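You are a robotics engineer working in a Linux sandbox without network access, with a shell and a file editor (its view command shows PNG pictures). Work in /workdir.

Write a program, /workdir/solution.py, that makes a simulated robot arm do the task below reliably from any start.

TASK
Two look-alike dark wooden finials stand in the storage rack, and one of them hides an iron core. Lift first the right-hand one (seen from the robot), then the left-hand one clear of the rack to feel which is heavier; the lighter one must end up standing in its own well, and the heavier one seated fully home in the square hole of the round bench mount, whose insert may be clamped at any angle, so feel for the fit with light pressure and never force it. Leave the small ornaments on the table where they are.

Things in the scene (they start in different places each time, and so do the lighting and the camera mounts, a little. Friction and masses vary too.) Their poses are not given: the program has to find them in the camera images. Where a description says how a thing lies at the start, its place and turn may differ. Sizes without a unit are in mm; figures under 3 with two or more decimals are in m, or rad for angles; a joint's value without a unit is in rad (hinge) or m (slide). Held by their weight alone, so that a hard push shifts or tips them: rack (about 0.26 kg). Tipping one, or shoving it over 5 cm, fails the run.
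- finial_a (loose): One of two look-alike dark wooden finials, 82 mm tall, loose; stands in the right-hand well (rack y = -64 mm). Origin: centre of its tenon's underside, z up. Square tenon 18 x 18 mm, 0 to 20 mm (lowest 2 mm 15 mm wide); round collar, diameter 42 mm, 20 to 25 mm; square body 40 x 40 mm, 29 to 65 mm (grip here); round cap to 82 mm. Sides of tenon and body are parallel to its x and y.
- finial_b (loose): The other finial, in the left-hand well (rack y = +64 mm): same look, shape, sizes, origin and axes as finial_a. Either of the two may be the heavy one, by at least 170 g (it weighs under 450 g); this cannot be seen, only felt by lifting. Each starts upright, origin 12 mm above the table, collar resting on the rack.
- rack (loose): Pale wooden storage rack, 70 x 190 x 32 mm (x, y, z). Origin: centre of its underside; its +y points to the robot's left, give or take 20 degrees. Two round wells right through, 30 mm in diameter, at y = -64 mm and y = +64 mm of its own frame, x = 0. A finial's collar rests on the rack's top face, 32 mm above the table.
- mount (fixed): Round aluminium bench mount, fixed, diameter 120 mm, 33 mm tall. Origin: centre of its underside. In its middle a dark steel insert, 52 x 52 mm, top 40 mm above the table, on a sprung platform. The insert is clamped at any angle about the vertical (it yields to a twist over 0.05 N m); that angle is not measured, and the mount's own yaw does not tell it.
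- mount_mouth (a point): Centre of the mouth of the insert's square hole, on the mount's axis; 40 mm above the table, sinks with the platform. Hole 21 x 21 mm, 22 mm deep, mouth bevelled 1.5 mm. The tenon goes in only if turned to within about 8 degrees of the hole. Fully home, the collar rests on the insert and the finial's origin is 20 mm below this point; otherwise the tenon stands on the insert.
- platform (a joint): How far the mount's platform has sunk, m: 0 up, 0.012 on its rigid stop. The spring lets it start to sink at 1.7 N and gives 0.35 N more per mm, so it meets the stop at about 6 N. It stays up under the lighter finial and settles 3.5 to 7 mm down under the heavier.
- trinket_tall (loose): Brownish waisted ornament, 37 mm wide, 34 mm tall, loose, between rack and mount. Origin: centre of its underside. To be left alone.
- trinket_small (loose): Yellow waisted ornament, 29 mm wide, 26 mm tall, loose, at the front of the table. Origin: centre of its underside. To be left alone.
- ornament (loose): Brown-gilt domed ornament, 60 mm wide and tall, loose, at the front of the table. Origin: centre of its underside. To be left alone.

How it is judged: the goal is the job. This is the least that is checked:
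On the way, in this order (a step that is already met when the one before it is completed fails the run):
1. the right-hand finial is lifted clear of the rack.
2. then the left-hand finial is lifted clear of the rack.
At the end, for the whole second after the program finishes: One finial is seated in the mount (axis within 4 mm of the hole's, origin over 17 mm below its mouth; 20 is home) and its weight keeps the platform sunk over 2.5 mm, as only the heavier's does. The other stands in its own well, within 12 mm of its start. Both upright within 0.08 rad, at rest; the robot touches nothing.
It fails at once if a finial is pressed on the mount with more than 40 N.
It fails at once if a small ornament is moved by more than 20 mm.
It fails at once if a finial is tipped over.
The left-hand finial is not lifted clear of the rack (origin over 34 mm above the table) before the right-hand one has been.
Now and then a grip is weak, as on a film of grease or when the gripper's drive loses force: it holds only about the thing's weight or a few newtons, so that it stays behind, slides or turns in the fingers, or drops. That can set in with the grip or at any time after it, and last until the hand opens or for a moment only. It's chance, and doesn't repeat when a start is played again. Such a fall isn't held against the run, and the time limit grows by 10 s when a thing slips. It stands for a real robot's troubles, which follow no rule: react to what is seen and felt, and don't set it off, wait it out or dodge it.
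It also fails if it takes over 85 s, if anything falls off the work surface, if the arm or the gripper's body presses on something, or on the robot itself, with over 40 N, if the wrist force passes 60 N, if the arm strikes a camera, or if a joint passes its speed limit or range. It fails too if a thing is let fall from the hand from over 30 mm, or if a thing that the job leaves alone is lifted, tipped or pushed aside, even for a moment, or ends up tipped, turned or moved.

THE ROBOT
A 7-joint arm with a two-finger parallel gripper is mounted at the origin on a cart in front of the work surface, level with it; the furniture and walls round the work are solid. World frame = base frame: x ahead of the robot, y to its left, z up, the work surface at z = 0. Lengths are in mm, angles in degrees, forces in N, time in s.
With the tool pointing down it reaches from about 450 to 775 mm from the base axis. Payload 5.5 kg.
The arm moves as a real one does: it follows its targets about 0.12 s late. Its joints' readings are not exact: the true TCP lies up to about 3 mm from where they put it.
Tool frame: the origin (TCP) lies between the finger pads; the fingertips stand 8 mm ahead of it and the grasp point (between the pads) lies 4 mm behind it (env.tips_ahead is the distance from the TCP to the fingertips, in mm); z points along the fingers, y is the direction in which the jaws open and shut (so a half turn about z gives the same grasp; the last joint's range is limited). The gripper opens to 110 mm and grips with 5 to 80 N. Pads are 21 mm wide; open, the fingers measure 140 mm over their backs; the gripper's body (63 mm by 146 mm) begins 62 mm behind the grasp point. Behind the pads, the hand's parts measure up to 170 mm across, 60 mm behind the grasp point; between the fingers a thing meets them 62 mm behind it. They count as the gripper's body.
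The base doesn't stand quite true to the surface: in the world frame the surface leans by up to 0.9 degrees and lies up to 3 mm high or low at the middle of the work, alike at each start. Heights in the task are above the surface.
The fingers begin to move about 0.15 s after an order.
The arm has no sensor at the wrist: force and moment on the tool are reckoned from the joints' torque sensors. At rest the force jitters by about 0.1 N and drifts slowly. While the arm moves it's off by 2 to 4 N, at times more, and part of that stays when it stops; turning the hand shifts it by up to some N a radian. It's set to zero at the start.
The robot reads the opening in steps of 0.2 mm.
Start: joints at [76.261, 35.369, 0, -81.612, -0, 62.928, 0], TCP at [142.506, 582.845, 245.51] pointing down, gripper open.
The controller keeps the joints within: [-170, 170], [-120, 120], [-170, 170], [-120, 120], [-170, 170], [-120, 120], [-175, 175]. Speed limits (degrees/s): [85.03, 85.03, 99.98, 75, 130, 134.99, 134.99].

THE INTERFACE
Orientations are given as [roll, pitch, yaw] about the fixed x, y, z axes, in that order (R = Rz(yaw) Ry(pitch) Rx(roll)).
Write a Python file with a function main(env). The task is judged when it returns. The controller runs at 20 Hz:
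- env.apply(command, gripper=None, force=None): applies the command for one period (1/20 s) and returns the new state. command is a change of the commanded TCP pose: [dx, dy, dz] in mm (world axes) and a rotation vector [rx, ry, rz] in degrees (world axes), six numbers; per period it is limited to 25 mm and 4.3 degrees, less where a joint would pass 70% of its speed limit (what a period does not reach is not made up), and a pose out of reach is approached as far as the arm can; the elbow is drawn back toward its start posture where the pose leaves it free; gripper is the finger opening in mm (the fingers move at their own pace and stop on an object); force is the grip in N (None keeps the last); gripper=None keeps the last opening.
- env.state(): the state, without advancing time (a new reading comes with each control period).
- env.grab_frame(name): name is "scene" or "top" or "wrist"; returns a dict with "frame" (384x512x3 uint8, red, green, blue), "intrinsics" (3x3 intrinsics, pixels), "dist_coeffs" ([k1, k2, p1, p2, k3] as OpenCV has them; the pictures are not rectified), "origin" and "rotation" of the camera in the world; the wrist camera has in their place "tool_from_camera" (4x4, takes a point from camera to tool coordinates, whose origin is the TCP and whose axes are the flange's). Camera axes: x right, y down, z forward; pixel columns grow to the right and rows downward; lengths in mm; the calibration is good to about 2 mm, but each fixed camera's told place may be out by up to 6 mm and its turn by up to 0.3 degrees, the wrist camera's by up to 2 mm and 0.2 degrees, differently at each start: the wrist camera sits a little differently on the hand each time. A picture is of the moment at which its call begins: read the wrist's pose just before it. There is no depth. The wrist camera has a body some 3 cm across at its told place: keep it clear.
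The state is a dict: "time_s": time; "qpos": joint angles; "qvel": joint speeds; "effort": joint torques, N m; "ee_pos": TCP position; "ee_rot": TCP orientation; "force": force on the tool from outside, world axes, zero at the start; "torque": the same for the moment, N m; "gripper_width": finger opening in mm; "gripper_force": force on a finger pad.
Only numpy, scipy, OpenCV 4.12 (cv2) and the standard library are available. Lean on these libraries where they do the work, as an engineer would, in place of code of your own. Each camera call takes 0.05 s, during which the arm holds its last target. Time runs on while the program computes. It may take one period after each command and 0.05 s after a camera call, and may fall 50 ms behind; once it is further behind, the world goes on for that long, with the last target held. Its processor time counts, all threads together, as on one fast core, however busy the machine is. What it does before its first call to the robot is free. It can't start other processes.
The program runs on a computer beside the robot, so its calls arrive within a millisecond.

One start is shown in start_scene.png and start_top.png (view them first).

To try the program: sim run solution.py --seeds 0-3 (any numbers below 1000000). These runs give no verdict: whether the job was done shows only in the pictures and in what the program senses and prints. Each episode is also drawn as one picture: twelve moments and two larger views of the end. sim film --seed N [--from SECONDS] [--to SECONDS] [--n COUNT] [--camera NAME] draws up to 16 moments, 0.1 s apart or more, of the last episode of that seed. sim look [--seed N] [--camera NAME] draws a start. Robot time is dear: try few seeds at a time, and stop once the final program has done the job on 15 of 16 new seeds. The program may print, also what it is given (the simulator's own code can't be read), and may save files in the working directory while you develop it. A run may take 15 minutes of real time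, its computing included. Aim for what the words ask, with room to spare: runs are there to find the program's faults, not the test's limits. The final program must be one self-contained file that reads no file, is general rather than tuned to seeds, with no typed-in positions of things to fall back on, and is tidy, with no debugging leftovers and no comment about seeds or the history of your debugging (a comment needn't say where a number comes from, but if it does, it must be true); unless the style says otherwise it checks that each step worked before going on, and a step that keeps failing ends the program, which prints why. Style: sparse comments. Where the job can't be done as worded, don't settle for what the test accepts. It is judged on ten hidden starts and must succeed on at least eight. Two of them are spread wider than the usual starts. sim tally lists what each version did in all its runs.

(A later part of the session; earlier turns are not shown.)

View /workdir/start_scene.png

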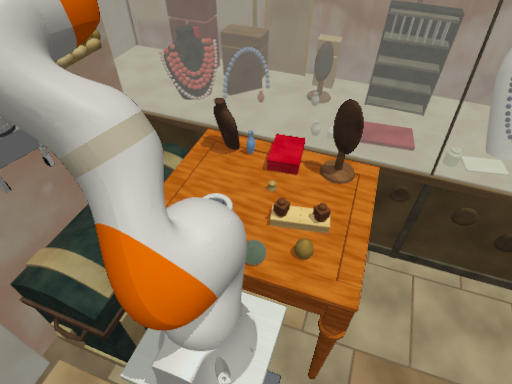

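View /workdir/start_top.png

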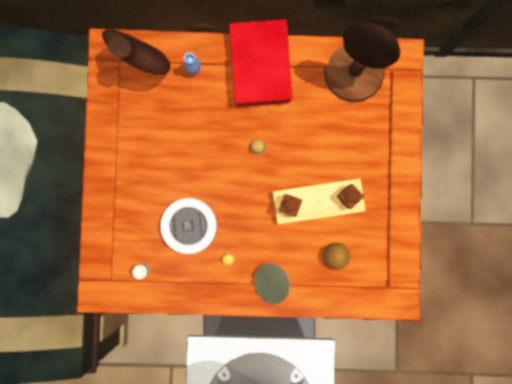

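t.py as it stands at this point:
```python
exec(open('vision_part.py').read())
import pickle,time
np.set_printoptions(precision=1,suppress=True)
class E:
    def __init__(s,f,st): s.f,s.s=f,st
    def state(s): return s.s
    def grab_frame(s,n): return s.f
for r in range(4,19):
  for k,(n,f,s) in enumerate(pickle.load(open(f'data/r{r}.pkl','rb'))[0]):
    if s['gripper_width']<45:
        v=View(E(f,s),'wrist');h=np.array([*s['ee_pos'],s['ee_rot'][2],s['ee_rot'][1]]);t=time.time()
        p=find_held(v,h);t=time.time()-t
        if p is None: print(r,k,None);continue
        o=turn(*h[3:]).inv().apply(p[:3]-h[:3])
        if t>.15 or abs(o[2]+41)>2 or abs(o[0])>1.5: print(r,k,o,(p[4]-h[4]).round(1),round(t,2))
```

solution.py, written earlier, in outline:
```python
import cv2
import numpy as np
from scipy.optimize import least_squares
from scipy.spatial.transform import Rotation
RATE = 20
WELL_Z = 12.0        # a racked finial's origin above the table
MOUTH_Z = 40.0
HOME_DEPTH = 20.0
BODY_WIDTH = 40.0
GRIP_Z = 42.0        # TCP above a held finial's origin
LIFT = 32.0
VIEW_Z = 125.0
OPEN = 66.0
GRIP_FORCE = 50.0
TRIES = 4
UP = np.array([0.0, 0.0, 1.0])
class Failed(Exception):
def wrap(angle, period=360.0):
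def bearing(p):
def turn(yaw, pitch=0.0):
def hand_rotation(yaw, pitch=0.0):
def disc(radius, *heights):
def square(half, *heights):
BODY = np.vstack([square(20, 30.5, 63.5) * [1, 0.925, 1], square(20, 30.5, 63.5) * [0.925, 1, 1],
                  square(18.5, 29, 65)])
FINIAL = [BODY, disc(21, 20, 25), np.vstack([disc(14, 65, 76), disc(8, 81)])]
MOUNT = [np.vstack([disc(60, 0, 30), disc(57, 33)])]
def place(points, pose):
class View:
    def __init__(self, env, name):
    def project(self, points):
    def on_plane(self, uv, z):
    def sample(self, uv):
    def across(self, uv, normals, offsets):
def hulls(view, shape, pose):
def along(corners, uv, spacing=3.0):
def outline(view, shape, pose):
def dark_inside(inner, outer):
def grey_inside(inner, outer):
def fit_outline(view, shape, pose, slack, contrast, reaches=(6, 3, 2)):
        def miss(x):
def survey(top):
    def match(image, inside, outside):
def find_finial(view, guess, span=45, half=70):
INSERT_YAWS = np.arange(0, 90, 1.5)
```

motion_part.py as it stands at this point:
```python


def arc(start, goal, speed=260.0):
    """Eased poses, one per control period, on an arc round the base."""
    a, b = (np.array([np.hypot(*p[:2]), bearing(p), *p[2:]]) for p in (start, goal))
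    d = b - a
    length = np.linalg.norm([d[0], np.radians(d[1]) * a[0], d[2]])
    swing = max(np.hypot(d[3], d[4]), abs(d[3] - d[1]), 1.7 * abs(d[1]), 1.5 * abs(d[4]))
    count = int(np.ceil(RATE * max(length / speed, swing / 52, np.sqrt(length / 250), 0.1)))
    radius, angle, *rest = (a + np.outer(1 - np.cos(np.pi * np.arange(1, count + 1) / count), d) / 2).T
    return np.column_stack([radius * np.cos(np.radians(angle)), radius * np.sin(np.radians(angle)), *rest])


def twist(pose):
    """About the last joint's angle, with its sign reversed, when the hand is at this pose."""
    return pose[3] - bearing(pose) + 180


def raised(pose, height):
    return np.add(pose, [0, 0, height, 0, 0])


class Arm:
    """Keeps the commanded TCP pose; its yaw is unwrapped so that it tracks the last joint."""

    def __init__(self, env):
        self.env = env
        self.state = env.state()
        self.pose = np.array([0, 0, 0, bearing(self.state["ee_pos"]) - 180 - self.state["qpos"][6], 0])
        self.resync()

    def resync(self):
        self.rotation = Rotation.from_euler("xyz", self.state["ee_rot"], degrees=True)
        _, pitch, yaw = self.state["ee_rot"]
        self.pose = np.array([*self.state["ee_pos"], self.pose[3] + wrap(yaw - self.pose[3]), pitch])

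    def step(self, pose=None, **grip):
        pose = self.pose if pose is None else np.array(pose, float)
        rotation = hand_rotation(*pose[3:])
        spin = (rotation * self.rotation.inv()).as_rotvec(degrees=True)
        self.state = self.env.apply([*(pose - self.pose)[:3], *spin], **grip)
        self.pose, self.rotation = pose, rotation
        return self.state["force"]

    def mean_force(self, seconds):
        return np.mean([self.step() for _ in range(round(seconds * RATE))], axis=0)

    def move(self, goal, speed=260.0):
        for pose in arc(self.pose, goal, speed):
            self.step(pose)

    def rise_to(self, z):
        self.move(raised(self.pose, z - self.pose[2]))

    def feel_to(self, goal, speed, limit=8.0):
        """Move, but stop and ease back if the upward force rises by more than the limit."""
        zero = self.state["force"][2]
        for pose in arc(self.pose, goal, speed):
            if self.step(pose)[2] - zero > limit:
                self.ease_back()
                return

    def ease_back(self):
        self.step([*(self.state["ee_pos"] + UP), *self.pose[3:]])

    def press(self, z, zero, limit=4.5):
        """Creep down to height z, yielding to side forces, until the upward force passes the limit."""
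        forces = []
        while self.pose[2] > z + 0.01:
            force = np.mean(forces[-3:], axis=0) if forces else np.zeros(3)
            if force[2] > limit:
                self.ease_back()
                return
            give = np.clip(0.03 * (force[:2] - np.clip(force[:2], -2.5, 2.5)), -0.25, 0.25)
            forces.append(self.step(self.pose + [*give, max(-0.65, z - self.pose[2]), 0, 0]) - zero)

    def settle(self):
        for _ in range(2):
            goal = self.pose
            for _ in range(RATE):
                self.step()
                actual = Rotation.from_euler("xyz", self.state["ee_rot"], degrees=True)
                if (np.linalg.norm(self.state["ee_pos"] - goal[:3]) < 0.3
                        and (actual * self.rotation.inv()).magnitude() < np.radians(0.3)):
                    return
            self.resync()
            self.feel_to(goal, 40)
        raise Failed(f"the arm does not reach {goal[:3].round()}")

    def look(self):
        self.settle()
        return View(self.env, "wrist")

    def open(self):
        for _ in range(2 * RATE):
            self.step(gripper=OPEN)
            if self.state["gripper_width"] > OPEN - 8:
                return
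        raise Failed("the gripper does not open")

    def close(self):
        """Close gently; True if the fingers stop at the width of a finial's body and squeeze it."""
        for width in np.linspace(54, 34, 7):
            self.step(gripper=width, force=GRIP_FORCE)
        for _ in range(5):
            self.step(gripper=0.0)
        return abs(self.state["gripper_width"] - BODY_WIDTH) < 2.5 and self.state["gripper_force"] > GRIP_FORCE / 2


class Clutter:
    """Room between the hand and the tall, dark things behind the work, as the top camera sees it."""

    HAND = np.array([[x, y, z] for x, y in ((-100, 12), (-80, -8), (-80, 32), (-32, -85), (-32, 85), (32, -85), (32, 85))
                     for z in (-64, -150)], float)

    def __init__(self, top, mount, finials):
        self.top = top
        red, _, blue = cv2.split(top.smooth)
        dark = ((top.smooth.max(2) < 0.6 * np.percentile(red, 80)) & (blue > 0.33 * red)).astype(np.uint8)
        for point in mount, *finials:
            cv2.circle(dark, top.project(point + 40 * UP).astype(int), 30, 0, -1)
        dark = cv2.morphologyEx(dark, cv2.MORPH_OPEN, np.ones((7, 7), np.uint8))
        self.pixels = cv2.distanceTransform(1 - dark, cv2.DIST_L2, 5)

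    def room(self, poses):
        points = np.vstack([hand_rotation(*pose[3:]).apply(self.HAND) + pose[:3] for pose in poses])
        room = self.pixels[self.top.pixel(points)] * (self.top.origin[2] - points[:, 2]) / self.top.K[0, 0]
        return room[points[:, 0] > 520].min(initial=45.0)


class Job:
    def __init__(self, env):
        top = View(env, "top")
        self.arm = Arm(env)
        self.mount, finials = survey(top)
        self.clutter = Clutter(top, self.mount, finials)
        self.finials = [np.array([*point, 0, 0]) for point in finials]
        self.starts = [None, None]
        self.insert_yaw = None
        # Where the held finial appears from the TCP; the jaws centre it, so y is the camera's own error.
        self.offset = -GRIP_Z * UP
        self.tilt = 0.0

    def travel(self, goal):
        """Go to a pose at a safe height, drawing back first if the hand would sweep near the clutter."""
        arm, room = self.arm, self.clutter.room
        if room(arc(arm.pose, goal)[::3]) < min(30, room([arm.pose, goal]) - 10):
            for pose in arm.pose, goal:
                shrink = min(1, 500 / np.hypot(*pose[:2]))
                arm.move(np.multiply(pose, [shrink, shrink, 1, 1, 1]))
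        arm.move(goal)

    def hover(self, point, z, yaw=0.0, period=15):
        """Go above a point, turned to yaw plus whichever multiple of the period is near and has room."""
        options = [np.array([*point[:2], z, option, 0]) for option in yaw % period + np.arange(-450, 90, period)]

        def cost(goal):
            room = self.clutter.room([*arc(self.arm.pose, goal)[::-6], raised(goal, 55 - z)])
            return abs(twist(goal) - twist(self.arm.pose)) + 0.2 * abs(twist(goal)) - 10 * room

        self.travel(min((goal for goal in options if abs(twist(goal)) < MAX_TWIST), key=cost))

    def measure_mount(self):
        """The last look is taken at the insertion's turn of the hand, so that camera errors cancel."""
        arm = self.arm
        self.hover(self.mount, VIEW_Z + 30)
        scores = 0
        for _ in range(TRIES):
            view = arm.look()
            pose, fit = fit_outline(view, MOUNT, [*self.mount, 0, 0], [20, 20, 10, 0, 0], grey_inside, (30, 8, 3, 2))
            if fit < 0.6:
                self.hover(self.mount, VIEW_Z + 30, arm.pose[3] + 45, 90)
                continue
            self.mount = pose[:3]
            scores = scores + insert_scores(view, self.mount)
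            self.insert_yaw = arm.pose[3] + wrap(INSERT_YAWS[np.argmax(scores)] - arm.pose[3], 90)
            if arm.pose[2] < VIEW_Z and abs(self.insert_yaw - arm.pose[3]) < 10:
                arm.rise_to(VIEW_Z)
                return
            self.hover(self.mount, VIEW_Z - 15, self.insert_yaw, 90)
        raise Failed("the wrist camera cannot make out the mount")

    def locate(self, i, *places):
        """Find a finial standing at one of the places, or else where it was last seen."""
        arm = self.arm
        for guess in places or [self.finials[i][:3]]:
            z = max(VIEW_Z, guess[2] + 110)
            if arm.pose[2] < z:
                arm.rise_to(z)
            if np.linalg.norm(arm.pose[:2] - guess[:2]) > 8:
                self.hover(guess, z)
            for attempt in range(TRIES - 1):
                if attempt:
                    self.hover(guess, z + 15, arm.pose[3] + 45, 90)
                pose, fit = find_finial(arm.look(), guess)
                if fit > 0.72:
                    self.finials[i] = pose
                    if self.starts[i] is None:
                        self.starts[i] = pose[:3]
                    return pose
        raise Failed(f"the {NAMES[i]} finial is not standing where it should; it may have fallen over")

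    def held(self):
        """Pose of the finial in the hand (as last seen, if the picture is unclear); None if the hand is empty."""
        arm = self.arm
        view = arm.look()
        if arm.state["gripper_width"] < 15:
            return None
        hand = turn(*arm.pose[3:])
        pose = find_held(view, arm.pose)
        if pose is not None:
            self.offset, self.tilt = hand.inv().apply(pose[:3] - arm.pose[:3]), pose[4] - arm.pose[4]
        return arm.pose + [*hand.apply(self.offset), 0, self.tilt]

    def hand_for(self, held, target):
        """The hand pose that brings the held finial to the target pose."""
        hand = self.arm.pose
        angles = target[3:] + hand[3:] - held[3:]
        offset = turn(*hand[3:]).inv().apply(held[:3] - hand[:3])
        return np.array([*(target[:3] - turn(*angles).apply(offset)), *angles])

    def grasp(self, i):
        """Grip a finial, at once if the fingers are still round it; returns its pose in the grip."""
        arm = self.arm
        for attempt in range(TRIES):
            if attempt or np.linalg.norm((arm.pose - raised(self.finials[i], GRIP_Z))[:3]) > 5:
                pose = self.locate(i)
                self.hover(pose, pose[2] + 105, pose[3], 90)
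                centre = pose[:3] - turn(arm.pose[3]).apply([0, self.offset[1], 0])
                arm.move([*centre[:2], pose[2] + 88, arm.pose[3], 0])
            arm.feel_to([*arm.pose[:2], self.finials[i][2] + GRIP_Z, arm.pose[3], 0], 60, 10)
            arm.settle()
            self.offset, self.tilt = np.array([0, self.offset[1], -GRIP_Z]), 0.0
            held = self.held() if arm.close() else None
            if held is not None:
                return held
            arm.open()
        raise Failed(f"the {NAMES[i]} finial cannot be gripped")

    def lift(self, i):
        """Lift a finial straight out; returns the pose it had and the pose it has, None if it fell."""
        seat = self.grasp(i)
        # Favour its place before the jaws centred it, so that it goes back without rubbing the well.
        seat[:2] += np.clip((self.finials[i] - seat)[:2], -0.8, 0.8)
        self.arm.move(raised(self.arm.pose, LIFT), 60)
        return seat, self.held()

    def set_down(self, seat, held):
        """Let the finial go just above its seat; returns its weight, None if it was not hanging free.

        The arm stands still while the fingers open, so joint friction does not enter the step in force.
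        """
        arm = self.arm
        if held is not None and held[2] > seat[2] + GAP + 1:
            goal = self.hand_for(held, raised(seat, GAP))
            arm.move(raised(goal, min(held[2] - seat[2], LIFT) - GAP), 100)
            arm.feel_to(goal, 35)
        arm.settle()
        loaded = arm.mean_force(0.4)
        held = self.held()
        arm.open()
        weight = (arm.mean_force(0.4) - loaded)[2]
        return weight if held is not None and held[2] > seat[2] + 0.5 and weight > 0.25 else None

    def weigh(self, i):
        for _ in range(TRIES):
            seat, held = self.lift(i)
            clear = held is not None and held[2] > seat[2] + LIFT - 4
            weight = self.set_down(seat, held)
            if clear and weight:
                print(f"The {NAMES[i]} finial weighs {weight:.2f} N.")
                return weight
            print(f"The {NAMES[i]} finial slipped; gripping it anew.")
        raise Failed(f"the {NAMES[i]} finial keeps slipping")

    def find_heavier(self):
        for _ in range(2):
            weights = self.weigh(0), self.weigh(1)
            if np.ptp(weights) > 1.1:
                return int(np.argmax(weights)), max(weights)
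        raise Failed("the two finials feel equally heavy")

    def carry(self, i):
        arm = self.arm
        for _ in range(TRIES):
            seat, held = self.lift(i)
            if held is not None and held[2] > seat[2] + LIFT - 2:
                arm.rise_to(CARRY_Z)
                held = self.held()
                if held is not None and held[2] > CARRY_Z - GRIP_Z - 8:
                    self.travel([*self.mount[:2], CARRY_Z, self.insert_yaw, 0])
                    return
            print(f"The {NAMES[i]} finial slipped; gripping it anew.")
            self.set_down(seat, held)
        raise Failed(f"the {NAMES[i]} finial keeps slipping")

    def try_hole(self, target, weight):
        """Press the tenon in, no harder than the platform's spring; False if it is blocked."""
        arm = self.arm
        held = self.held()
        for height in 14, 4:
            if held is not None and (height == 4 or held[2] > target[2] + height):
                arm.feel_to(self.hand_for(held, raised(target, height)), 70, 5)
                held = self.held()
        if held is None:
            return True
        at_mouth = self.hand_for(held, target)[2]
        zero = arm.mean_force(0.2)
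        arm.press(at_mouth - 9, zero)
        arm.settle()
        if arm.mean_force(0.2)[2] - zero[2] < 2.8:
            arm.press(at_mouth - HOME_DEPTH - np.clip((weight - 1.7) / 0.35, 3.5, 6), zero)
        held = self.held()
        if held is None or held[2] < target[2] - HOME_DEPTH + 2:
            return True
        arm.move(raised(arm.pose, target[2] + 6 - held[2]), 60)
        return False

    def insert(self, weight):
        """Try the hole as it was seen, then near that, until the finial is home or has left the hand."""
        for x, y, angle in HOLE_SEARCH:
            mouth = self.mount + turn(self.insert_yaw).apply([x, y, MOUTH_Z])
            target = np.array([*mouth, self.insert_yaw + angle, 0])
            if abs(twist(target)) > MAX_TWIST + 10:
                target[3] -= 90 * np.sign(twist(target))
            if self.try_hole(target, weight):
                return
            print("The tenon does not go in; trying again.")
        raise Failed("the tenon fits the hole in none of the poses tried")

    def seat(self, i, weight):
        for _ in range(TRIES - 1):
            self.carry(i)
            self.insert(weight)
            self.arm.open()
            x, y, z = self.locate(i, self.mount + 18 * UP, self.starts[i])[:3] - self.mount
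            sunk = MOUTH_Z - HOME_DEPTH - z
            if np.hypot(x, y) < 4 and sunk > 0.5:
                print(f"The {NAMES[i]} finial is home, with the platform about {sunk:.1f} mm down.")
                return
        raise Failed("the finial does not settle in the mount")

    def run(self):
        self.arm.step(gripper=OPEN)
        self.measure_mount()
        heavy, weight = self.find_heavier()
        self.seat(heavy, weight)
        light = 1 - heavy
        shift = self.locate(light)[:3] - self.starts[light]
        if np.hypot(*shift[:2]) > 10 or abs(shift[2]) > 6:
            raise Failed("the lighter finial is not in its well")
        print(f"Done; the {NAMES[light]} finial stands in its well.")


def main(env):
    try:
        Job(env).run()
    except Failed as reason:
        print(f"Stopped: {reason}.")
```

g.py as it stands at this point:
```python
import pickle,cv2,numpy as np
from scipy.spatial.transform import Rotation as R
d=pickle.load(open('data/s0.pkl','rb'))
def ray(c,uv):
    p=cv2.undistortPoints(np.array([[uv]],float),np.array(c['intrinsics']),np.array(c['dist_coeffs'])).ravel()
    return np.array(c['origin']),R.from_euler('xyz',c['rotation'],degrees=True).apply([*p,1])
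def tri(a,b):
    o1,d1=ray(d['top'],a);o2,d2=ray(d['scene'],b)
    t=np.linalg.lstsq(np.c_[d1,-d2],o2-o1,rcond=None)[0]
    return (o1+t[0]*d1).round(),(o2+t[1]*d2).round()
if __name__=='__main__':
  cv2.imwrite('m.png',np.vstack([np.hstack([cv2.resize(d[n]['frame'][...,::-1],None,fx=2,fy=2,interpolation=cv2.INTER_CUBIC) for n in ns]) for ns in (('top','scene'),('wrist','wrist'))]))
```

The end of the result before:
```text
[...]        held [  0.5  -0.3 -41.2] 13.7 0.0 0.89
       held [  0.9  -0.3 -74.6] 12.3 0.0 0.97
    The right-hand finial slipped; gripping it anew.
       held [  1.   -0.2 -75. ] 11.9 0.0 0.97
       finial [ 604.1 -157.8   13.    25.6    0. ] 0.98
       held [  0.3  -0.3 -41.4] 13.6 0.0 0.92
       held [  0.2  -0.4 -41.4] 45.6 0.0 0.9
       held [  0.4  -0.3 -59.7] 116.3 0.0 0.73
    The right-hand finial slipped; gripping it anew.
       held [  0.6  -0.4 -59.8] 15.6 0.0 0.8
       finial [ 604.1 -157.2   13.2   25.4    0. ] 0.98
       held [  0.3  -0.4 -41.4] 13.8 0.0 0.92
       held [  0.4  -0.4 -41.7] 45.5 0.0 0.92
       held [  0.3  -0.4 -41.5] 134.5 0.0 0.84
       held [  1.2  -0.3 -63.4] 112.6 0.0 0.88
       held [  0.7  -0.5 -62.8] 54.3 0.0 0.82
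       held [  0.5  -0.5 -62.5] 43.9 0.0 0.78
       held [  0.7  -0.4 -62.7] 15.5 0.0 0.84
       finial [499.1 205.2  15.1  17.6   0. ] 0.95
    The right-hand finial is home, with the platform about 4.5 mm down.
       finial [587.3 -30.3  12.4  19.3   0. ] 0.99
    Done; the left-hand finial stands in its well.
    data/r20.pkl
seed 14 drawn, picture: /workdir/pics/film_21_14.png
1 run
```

```bash
cd /workdir; python3 -c "
import pickle,numpy as np
np.set_printoptions(suppress=True,linewidth=200)
for r in 'r18','r20':
  S,L=pickle.load(open(f'data/{r}.pkl','rb'))
  t0=S[12][2]['time_s']
  for l in [l for l in L if l['time_s']>t0-.4][:26]: print(round(l['time_s'],2),l['ee_pos'].round(1),l['force'].round(1),round(l['gripper_width'],1),round(l['gripper_force'],1))
  k=np.argmax([np.linalg.norm(l['force']) for l in L]);print('peak',L[k]['time_s'],L[k]['force'],L[k]['ee_pos'])
"
```

```text
22.66 [ 604.5 -157.5   55. ] [-0.   0.6  0.5] 49.6 0.0
22.71 [ 604.5 -157.5   55. ] [-0.1  0.5  0.4] 46.0 0.0
22.76 [ 604.5 -157.5   55. ] [-0.   0.5  0.3] 42.6 0.0
22.81 [ 604.5 -157.5   55. ] [0.2 0.7 0.5] 39.9 14.0
22.86 [ 604.5 -157.5   55. ] [0.  0.7 0.6] 39.9 14.0
22.91 [ 604.5 -157.5   55. ] [0.2 0.3 0.5] 39.9 14.0
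22.96 [ 604.5 -157.5   55. ] [0.  0.7 0.3] 39.9 14.0
23.01 [ 604.5 -157.5   55. ] [0.2 0.5 0.5] 39.9 14.0
23.11 [ 604.5 -157.5   55. ] [ 0.4  0.3 -0.5] 39.9 14.0
23.16 [ 604.5 -157.5   55.2] [ 0.4 -0.  -1. ] 39.9 14.0
23.21 [ 604.4 -157.5   56.1] [ 0.2 -0.2 -1.9] 39.9 14.0
23.26 [ 604.4 -157.5   57.9] [-0.2  0.4 -2.5] 39.9 14.0
23.31 [ 604.4 -157.5   60.7] [-0.4  0.1 -2.9] 39.9 14.0
23.36 [ 604.4 -157.5   64.3] [ 0.5  0.9 -3.1] 39.9 14.0
23.41 [ 604.4 -157.5   68.4] [-0.1  0.5 -2.8] 39.9 14.0
23.46 [ 604.4 -157.5   72.7] [-0.8  1.4 -2.2] 39.9 14.0
23.51 [ 604.5 -157.5   76.8] [-0.4  1.8 -1.9] 39.9 14.0
23.56 [ 604.5 -157.5   80.5] [ 0.1  1.7 -1. ] 39.9 14.0
23.61 [ 604.5 -157.5   83.4] [-0.4  1.5 -1.1] 39.7 14.0
23.66 [ 604.6 -157.5   85.3] [-0.   1.8 -1. ] 39.4 14.0
23.71 [ 604.6 -157.6   86.3] [-5.1  3.   0.7] 34.4 14.2
23.76 [ 604.7 -157.5   86.8] [-4.4 -1.2 -0.2] 29.0 14.0
23.86 [ 604.7 -157.5   87.2] [-1.9  1.1  6.2] 26.9 18.2
23.91 [ 604.7 -157.5   87.2] [-1.8  1.3  5.8] 26.9 18.1
23.96 [ 604.7 -157.5   87.2] [-1.7  1.   5.8] 26.9 18.1
24.01 [ 604.7 -157.5   87.2] [-1.6  1.   5.8] 26.9 18.0
peak 44.9833 [-4.49888095  5.00705814 25.3388055 ] [500.12513796 205.86543838  82.33264104]
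22.61 [ 604.5 -157.4   54.9] [-0.2  0.4  0. ] 49.6 0.0
22.66 [ 604.5 -157.4   54.9] [-0.2  0.6  0.2] 46.0 0.0
22.71 [ 604.5 -157.4   54.9] [-0.2  0.5  0.2] 42.6 0.0
22.76 [ 604.5 -157.4   54.9] [0.1 0.5 0.1] 39.9 14.0
22.81 [ 604.5 -157.4   54.9] [-0.1  0.8  0.2] 39.9 14.0
22.86 [ 604.5 -157.4   54.9] [-0.1  0.8  0.3] 39.9 14.0
22.91 [ 604.5 -157.4   54.9] [0.  0.4 0.2] 39.9 14.0
22.96 [ 604.5 -157.4   54.9] [-0.1  0.8  0. ] 39.9 14.0
23.06 [ 604.5 -157.4   54.9] [ 0.3  0.5 -1.3] 39.9 14.0
23.11 [ 604.4 -157.4   55.1] [-0.5  0.9 -1.8] 39.9 14.0
23.16 [ 604.4 -157.4   56. ] [ 0.1  0.2 -1.6] 39.9 14.0
23.21 [ 604.4 -157.4   57.8] [ 0.  -0.1 -2.7] 39.9 14.0
23.26 [ 604.4 -157.4   60.6] [-0.4  0.7 -2.8] 39.9 14.0
23.31 [ 604.4 -157.4   64.2] [-0.7  0.5 -2.8] 39.9 14.0
23.36 [ 604.4 -157.4   68.3] [ 0.3  1.3 -2.9] 39.9 14.0
23.41 [ 604.5 -157.4   72.5] [-0.3  0.9 -2.4] 39.9 14.0
23.46 [ 604.5 -157.4   76.7] [-0.9  1.5 -1.8] 39.9 14.0
23.51 [ 604.5 -157.4   80.4] [-0.4  1.8 -1.4] 39.9 14.0
23.56 [ 604.6 -157.4   83.3] [ 0.2  1.7 -0.8] 39.7 14.0
23.61 [ 604.6 -157.4   85.2] [-0.2  1.4 -1.2] 39.4 14.0
23.66 [ 604.6 -157.5   86.2] [0.7 2.1 1.8] 34.4 14.8
23.71 [ 604.6 -157.3   86.7] [ 9.3 -3.7  1.4] 29.0 14.8
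23.81 [ 604.7 -157.5   87.2] [-1.8  1.3  8.5] 26.9 19.7
23.86 [ 604.7 -157.4   87.2] [-1.7  1.1  7.6] 26.9 19.0
23.91 [ 604.7 -157.4   87.2] [-1.7  1.3  7.5] 26.9 19.0
23.96 [ 604.7 -157.4   87.2] [-1.6  1.   7.4] 26.9 19.0
peak 25.5083 [-1.50427364  1.74528478 13.1851719 ] [ 604.73016425 -157.43085645   87.12729571]
```

```bash
cd /workdir; python3 - <<'E'
def rep(s,a,b):
    assert s.count(a)==1,(a,s.count(a)); return s.replace(a,b)
def sect(s,a,b,new):
    return s[:s.index(a)]+new+s[s.index(b):]
s=open('motion_part.py').read()
s=sect(s,"class Clutter","class Job",'''class Clutter:
    """Room between the hand and the tall, dark things on the table, as the top camera sees it."""

    CAMERA = [(-100, 12), (-80, -8), (-80, 32)]
    HAND = np.array([[x, y, z] for x, y in [*CAMERA, *product((-32, 32), (-85, 85))] for z in (-64, -150)], float)

    def __init__(self, top, mount, finials):
        self.top = top
        red, green, blue = cv2.split(top.smooth)
        wood = ((red > 1.4 * green) & (red > 2.3 * blue)).astype(np.uint8)
        contours, _ = cv2.findContours(wood, cv2.RETR_EXTERNAL, cv2.CHAIN_APPROX_SIMPLE)
        table = cv2.fillConvexPoly(np.zeros_like(wood), cv2.convexHull(max(contours, key=cv2.contourArea)), 1)
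        dark = table * (top.smooth.max(2) < 0.6 * np.median(red[wood > 0])) * (blue > 0.33 * red)
        for point in mount, *finials:
            cv2.circle(dark, top.project(point + 40 * UP).astype(int), 30, 0, -1)
        dark = cv2.morphologyEx(dark, cv2.MORPH_OPEN, np.ones((7, 7), np.uint8))
        self.pixels = cv2.distanceTransform(1 - dark, cv2.DIST_L2, 5)

    def room(self, poses, plenty=45.0):
        points = np.vstack([hand_rotation(*pose[3:]).apply(self.HAND) + pose[:3] for pose in poses])
        room = self.pixels[self.top.pixel(points)] * (self.top.origin[2] - points[:, 2]) / self.top.K[0, 0]
        return min(room.min(), plenty)


''')
s=rep(s,'''            room = self.clutter.room([*arc(self.arm.pose, goal)[::-6], raised(goal, 55 - z)])
            return abs(twist(goal) - twist(self.arm.pose)) + 0.2 * abs(twist(goal)) - 10 * room
''','''            there = self.clutter.room([goal, raised(goal, 55 - z), raised(goal, CARRY_Z - z)])
            on_the_way = self.clutter.room(arc(self.arm.pose, goal)[::-6])
            return abs(twist(goal) - twist(self.arm.pose)) + 0.2 * abs(twist(goal)) - 8 * there - 2 * on_the_way
''')
open('motion_part.py','w').write(s)
E
cat vision_part.py motion_part.py > solution.py
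cat > t.py <<'E'
from solution import *
import pickle,time
np.set_printoptions(precision=0,suppress=True,linewidth=200)
d=pickle.load(open('data/s0.pkl','rb'))['top']
class E:
    def state(s): return dict(ee_pos=np.array([142.5,582.8,245.5]),ee_rot=np.array([180,0,-103.7]),qpos=np.zeros(7),force=np.zeros(3))
    def grab_frame(s,n): return d
    def apply(s,*a,**k): return s.state()
def corners(im):
    im=im.astype(float);m=((im[...,0]>1.45*im[...,1])&(im[...,0]>70)&(im[...,0]>2.3*im[...,2])).astype(np.uint8)
    n,l,st,_=cv2.connectedComponentsWithStats(m);p=np.argwhere(l==1+st[1:,4].argmax())[:,::-1]
    return np.float32([p[(p@k).argmax()] for k in ([1,1],[1,-1],[-1,-1],[-1,1])])
c0=corners(d['frame']);ims=[]
for f in open('looks.txt').read().split():
    im=cv2.imread(f)[...,::-1]
    d['frame']=cv2.warpPerspective(im,cv2.getPerspectiveTransform(corners(im),c0),(512,384))
    j=Job(E());o=d['frame'].copy();o[j.clutter.pixels==0]=(0,255,0)
    for p in (j.mount,j.finials[0],j.finials[1]):
        j.hover(p,155);j.hover(p,115,np.random.rand()*90,90);h=j.arm.pose
        cv2.line(o,*[j.clutter.top.project(h[:3]+hand_rotation(*h[3:]).apply(q)).astype(int) for q in ([0,0,-130],[-95,12,-130])],(0,0,255),3)
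    ims.append(o[:330:2,60:460:2])
cv2.imwrite('m.png',np.vstack([np.hstack(ims[i:i+8]) for i in range(0,48,8)])[...,::-1])
E
python3 t.py
```

View /workdir/m.png

```bash
cd /workdir; sed -n '1,35p;/^class Job/,$p' solution.py; awk 'length>120' solution.py
```

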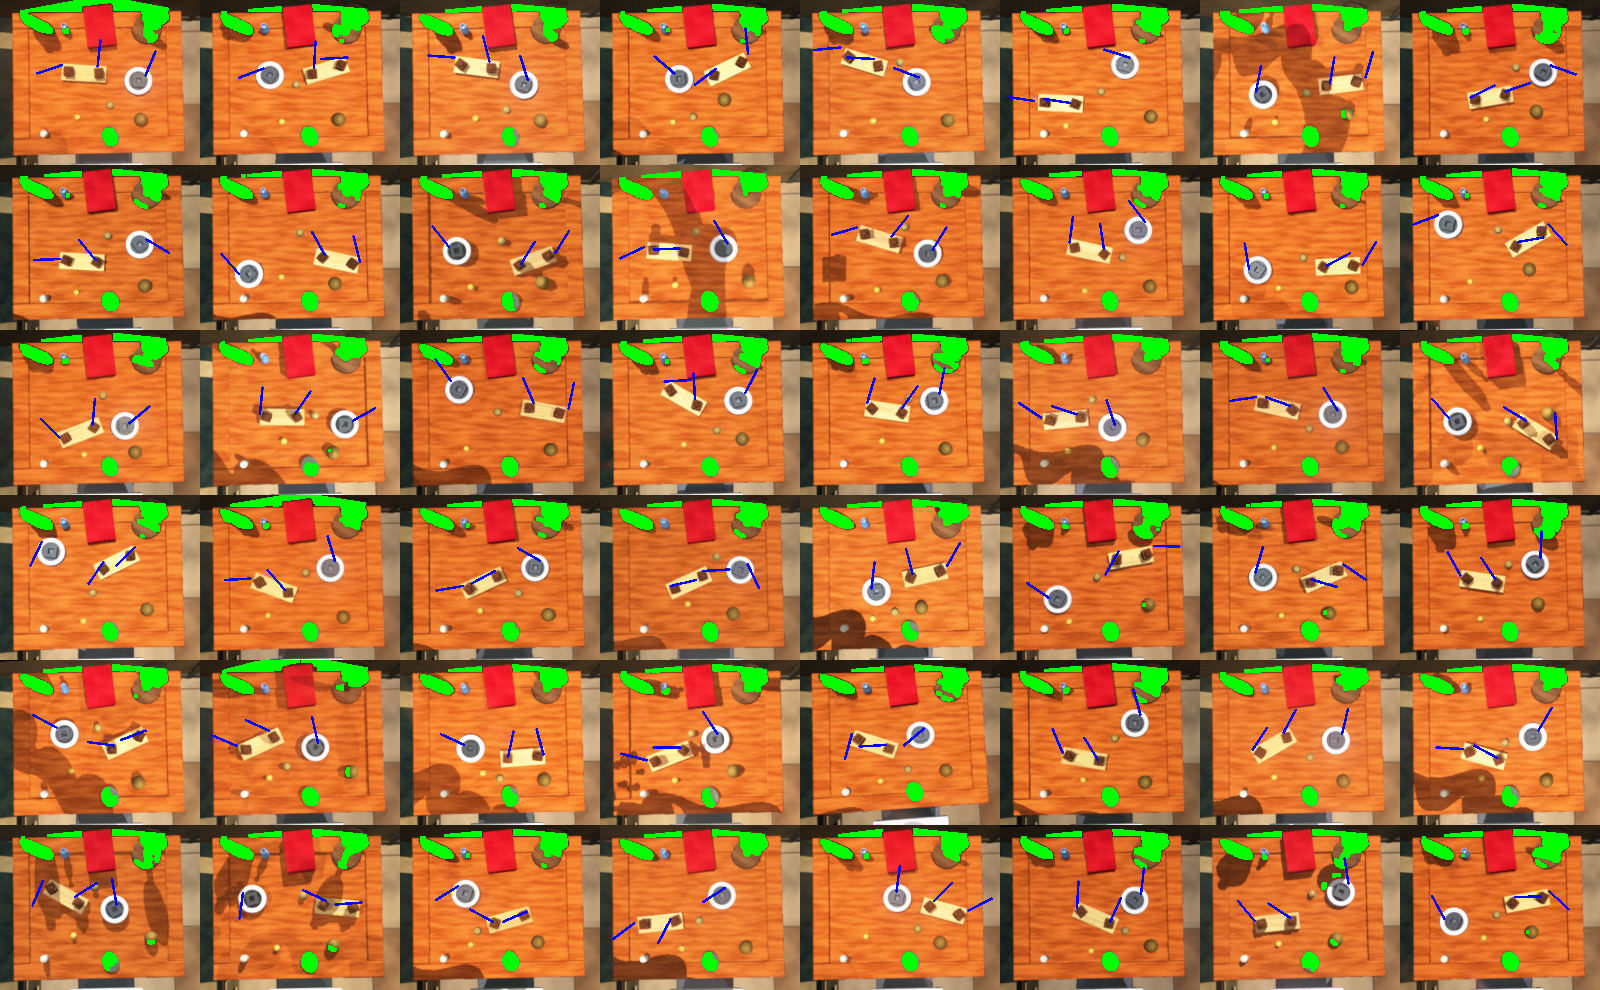

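```text
"""Weigh two finials, leave the lighter in its well and seat the heavier in the mount."""
from itertools import product

import cv2
import numpy as np
from scipy.optimize import least_squares
from scipy.spatial.transform import Rotation

RATE = 20
WELL_Z = 12.0        # a racked finial's origin above the table
MOUTH_Z = 40.0
HOME_DEPTH = 20.0
BODY_WIDTH = 40.0
GRIP_Z = 42.0        # TCP above a held finial's origin
LIFT = 32.0
GAP = 2.0            # a finial is let go this far above the rack
VIEW_Z = 125.0
CARRY_Z = 176.0      # a finial that slides to the fingertips still clears the other one
MAX_TWIST = 150.0
OPEN = 66.0
GRIP_FORCE = 14.0    # ample for the weight, yet a jammed finial slides before it is forced
TRIES = 4
# Tries at the hole: shifts along its sides and a turn, from the pose in which it was seen.
HOLE_SEARCH = ([(0, 0, 0)] * 2 + [(x, y, 0) for x in (-1.7, 1.7) for y in (-1.7, 1.7)]
               + [(0, 0, angle) for angle in (12, -12, 24, -24, 36, -36, 45)])
INSERT_YAWS = np.arange(0, 90, 1.5)
UP = np.array([0.0, 0.0, 1.0])
NAMES = "right-hand", "left-hand"


class Failed(Exception):
    pass


def wrap(angle, period=360.0):
class Job:
    def __init__(self, env):
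        top = View(env, "top")
        self.arm = Arm(env)
        self.mount, finials = survey(top)
        self.clutter = Clutter(top, self.mount, finials)
        self.finials = [np.array([*point, 0, 0]) for point in finials]
        self.starts = [None, None]
        self.insert_yaw = None
        # Where the held finial appears from the TCP; the jaws centre it, so y is the camera's own error.
        self.offset = -GRIP_Z * UP
        self.tilt = 0.0

    def travel(self, goal):
        """Go to a pose at a safe height, drawing back first if the hand would sweep near the clutter."""
        arm, room = self.arm, self.clutter.room
        if room(arc(arm.pose, goal)[::3]) < min(30, room([arm.pose, goal]) - 10):
            for pose in arm.pose, goal:
                shrink = min(1, 500 / np.hypot(*pose[:2]))
                arm.move(np.multiply(pose, [shrink, shrink, 1, 1, 1]))
        arm.move(goal)

    def hover(self, point, z, yaw=0.0, period=15):
        """Go above a point, turned to yaw plus whichever multiple of the period is near and has room."""
        options = [np.array([*point[:2], z, option, 0]) for option in yaw % period + np.arange(-450, 90, period)]

        def cost(goal):
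            there = self.clutter.room([goal, raised(goal, 55 - z), raised(goal, CARRY_Z - z)])
            on_the_way = self.clutter.room(arc(self.arm.pose, goal)[::-6])
            return abs(twist(goal) - twist(self.arm.pose)) + 0.2 * abs(twist(goal)) - 8 * there - 2 * on_the_way

        self.travel(min((goal for goal in options if abs(twist(goal)) < MAX_TWIST), key=cost))

    def measure_mount(self):
        """The last look is taken at the insertion's turn of the hand, so that camera errors cancel."""
        arm = self.arm
        self.hover(self.mount, VIEW_Z + 30)
        scores = 0
        for _ in range(TRIES):
            view = arm.look()
            pose, fit = fit_outline(view, MOUNT, [*self.mount, 0, 0], [20, 20, 10, 0, 0], grey_inside, (30, 8, 3, 2))
            if fit < 0.6:
                self.hover(self.mount, VIEW_Z + 30, arm.pose[3] + 45, 90)
                continue
            self.mount = pose[:3]
            scores = scores + insert_scores(view, self.mount)
            self.insert_yaw = arm.pose[3] + wrap(INSERT_YAWS[np.argmax(scores)] - arm.pose[3], 90)
            if arm.pose[2] < VIEW_Z and abs(self.insert_yaw - arm.pose[3]) < 10:
                arm.rise_to(VIEW_Z)
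                return
            self.hover(self.mount, VIEW_Z - 15, self.insert_yaw, 90)
        raise Failed("the wrist camera cannot make out the mount")

    def locate(self, i, *places):
        """Find a finial standing at one of the places, or else where it was last seen."""
        arm = self.arm
        for guess in places or [self.finials[i][:3]]:
            z = max(VIEW_Z, guess[2] + 110)
            if arm.pose[2] < z:
                arm.rise_to(z)
            if np.linalg.norm(arm.pose[:2] - guess[:2]) > 8:
                self.hover(guess, z)
            for attempt in range(TRIES - 1):
                if attempt:
                    self.hover(guess, z + 15, arm.pose[3] + 45, 90)
                pose, fit = find_finial(arm.look(), guess)
                if fit > 0.72:
                    self.finials[i] = pose
                    if self.starts[i] is None:
                        self.starts[i] = pose[:3]
                    return pose
        raise Failed(f"the {NAMES[i]} finial is not standing where it should; it may have fallen over")

    def held(self):
        """Pose of the finial in the hand (as last seen, if the picture is unclear); None if the hand is empty."""
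        arm = self.arm
        view = arm.look()
        if arm.state["gripper_width"] < 15:
            return None
        hand = turn(*arm.pose[3:])
        pose = find_held(view, arm.pose)
        if pose is not None:
            self.offset, self.tilt = hand.inv().apply(pose[:3] - arm.pose[:3]), pose[4] - arm.pose[4]
        return arm.pose + [*hand.apply(self.offset), 0, self.tilt]

    def hand_for(self, held, target):
        """The hand pose that brings the held finial to the target pose."""
        hand = self.arm.pose
        angles = target[3:] + hand[3:] - held[3:]
        offset = turn(*hand[3:]).inv().apply(held[:3] - hand[:3])
        return np.array([*(target[:3] - turn(*angles).apply(offset)), *angles])

    def grasp(self, i):
        """Grip a finial, at once if the fingers are still round it; returns its pose in the grip."""
        arm = self.arm
        for attempt in range(TRIES):
            if attempt or np.linalg.norm((arm.pose - raised(self.finials[i], GRIP_Z))[:3]) > 5:
                pose = self.locate(i)
                self.hover(pose, pose[2] + 105, pose[3], 90)
                centre = pose[:3] - turn(arm.pose[3]).apply([0, self.offset[1], 0])
                arm.move([*centre[:2], pose[2] + 88, arm.pose[3], 0])
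            arm.feel_to([*arm.pose[:2], self.finials[i][2] + GRIP_Z, arm.pose[3], 0], 60, 10)
            arm.settle()
            self.offset, self.tilt = np.array([0, self.offset[1], -GRIP_Z]), 0.0
            held = self.held() if arm.close() else None
            if held is not None:
                return held
            arm.open()
        raise Failed(f"the {NAMES[i]} finial cannot be gripped")

    def lift(self, i):
        """Lift a finial straight out; returns the pose it had and the pose it has, None if it fell."""
        seat = self.grasp(i)
        # Favour its place before the jaws centred it, so that it goes back without rubbing the well.
        seat[:2] += np.clip((self.finials[i] - seat)[:2], -0.8, 0.8)
        self.arm.move(raised(self.arm.pose, LIFT), 60)
        return seat, self.held()

    def set_down(self, seat, held):
        """Let the finial go just above its seat; returns its weight, None if it was not hanging free.

        The arm stands still while the fingers open, so joint friction does not enter the step in force.
        """
        arm = self.arm
        if held is not None and held[2] > seat[2] + GAP + 1:
            goal = self.hand_for(held, raised(seat, GAP))
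            arm.move(raised(goal, min(held[2] - seat[2], LIFT) - GAP), 100)
            arm.feel_to(goal, 35)
        arm.settle()
        loaded = arm.mean_force(0.4)
        held = self.held()
        arm.open()
        weight = (arm.mean_force(0.4) - loaded)[2]
        return weight if held is not None and held[2] > seat[2] + 0.5 and weight > 0.25 else None

    def weigh(self, i):
        for _ in range(TRIES):
            seat, held = self.lift(i)
            clear = held is not None and held[2] > seat[2] + LIFT - 4
            weight = self.set_down(seat, held)
            if clear and weight:
                print(f"The {NAMES[i]} finial weighs {weight:.2f} N.")
                return weight
            print(f"The {NAMES[i]} finial slipped; gripping it anew.")
        raise Failed(f"the {NAMES[i]} finial keeps slipping")

    def find_heavier(self):
        for _ in range(2):
            weights = self.weigh(0), self.weigh(1)
            if np.ptp(weights) > 1.1:
                return int(np.argmax(weights)), max(weights)
        raise Failed("the two finials feel equally heavy")

    def carry(self, i):
        arm = self.arm
        for _ in range(TRIES):
            seat, held = self.lift(i)
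            if held is not None and held[2] > seat[2] + LIFT - 2:
                arm.rise_to(CARRY_Z)
                held = self.held()
                if held is not None and held[2] > CARRY_Z - GRIP_Z - 8:
                    self.travel([*self.mount[:2], CARRY_Z, self.insert_yaw, 0])
                    return
            print(f"The {NAMES[i]} finial slipped; gripping it anew.")
            self.set_down(seat, held)
        raise Failed(f"the {NAMES[i]} finial keeps slipping")

    def try_hole(self, target, weight):
        """Press the tenon in, no harder than the platform's spring; False if it is blocked."""
        arm = self.arm
        held = self.held()
        for height in 14, 4:
            if held is not None and (height == 4 or held[2] > target[2] + height):
                arm.feel_to(self.hand_for(held, raised(target, height)), 70, 5)
                held = self.held()
        if held is None:
            return True
        at_mouth = self.hand_for(held, target)[2]
        zero = arm.mean_force(0.2)
        arm.press(at_mouth - 9, zero)
        arm.settle()
        if arm.mean_force(0.2)[2] - zero[2] < 2.8:
            arm.press(at_mouth - HOME_DEPTH - np.clip((weight - 1.7) / 0.35, 3.5, 6), zero)
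        held = self.held()
        if held is None or held[2] < target[2] - HOME_DEPTH + 2:
            return True
        arm.move(raised(arm.pose, target[2] + 6 - held[2]), 60)
        return False

    def insert(self, weight):
        """Try the hole as it was seen, then near that, until the finial is home or has left the hand."""
        for x, y, angle in HOLE_SEARCH:
            mouth = self.mount + turn(self.insert_yaw).apply([x, y, MOUTH_Z])
            target = np.array([*mouth, self.insert_yaw + angle, 0])
            if abs(twist(target)) > MAX_TWIST + 10:
                target[3] -= 90 * np.sign(twist(target))
            if self.try_hole(target, weight):
                return
            print("The tenon does not go in; trying again.")
        raise Failed("the tenon fits the hole in none of the poses tried")

    def seat(self, i, weight):
        for _ in range(TRIES - 1):
            self.carry(i)
            self.insert(weight)
            self.arm.open()
            x, y, z = self.locate(i, self.mount + 18 * UP, self.starts[i])[:3] - self.mount
            sunk = MOUTH_Z - HOME_DEPTH - z
            if np.hypot(x, y) < 4 and sunk > 0.5:
                print(f"The {NAMES[i]} finial is home, with the platform about {sunk:.1f} mm down.")
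                return
        raise Failed("the finial does not settle in the mount")

    def run(self):
        self.arm.step(gripper=OPEN)
        self.measure_mount()
        heavy, weight = self.find_heavier()
        self.seat(heavy, weight)
        light = 1 - heavy
        shift = self.locate(light)[:3] - self.starts[light]
        if np.hypot(*shift[:2]) > 10 or abs(shift[2]) > 6:
            raise Failed("the lighter finial is not in its well")
        print(f"Done; the {NAMES[light]} finial stands in its well.")


def main(env):
    try:
        Job(env).run()
    except Failed as reason:
        print(f"Stopped: {reason}.")
```

```bash
cd /workdir; python3 - <<'E'
def rep(s,a,b):
    assert s.count(a)==1,(a,s.count(a)); return s.replace(a,b)
def sect(s,a,b,new):
    return s[:s.index(a)]+new+s[s.index(b):]
s=open('motion_part.py').read()
s=sect(s,"        self.pixels = cv2","class Job",'''        self.pixels = cv2.distanceTransform(1 - dark, cv2.DIST_L2, 5) - cv2.distanceTransform(dark, cv2.DIST_L2, 5)

    def crowding(self, poses, margin=45.0):
        """How far the hand's corners reach into the margin, summed, at the worst of the poses."""
        points = np.vstack([hand_rotation(*pose[3:]).apply(self.HAND) + pose[:3] for pose in poses])
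        room = self.pixels[self.top.pixel(points)] * (self.top.origin[2] - points[:, 2]) / self.top.K[0, 0]
        return np.maximum(margin - room, 0).reshape(len(poses), -1).sum(1).max()


''')
s=rep(s,"< 0.6 * np.median","< 0.52 * np.median")
s=rep(s,'''        arm, room = self.arm, self.clutter.room
        if room(arc(arm.pose, goal)[::3]) < min(30, room([arm.pose, goal]) - 10):
''','''        arm, crowding = self.arm, self.clutter.crowding
        if crowding(arc(arm.pose, goal)[::3]) > crowding([arm.pose, goal]) + 45:
''')
s=rep(s,"self.clutter.room([goal,","self.clutter.crowding([goal,")
s=rep(s,"self.clutter.room(arc","self.clutter.crowding(arc")
s=rep(s,"- 8 * there - 2 * on_the_way","+ 4 * there + on_the_way")
s=rep(s,"x, y, z = self.locate(i, self.mount + 18 * UP, self.starts[i])[:3] - self.mount","""home, on_insert = self.mount + 16 * UP, self.mount + 34 * UP
            x, y, z = self.locate(i, home, on_insert, self.starts[i])[:3] - self.mount""")
open('motion_part.py','w').write(s)
E
cat vision_part.py motion_part.py > solution.py; sed -i 's/pixels==0/pixels<=0/' t.py; python3 t.py
```

View /workdir/m.png

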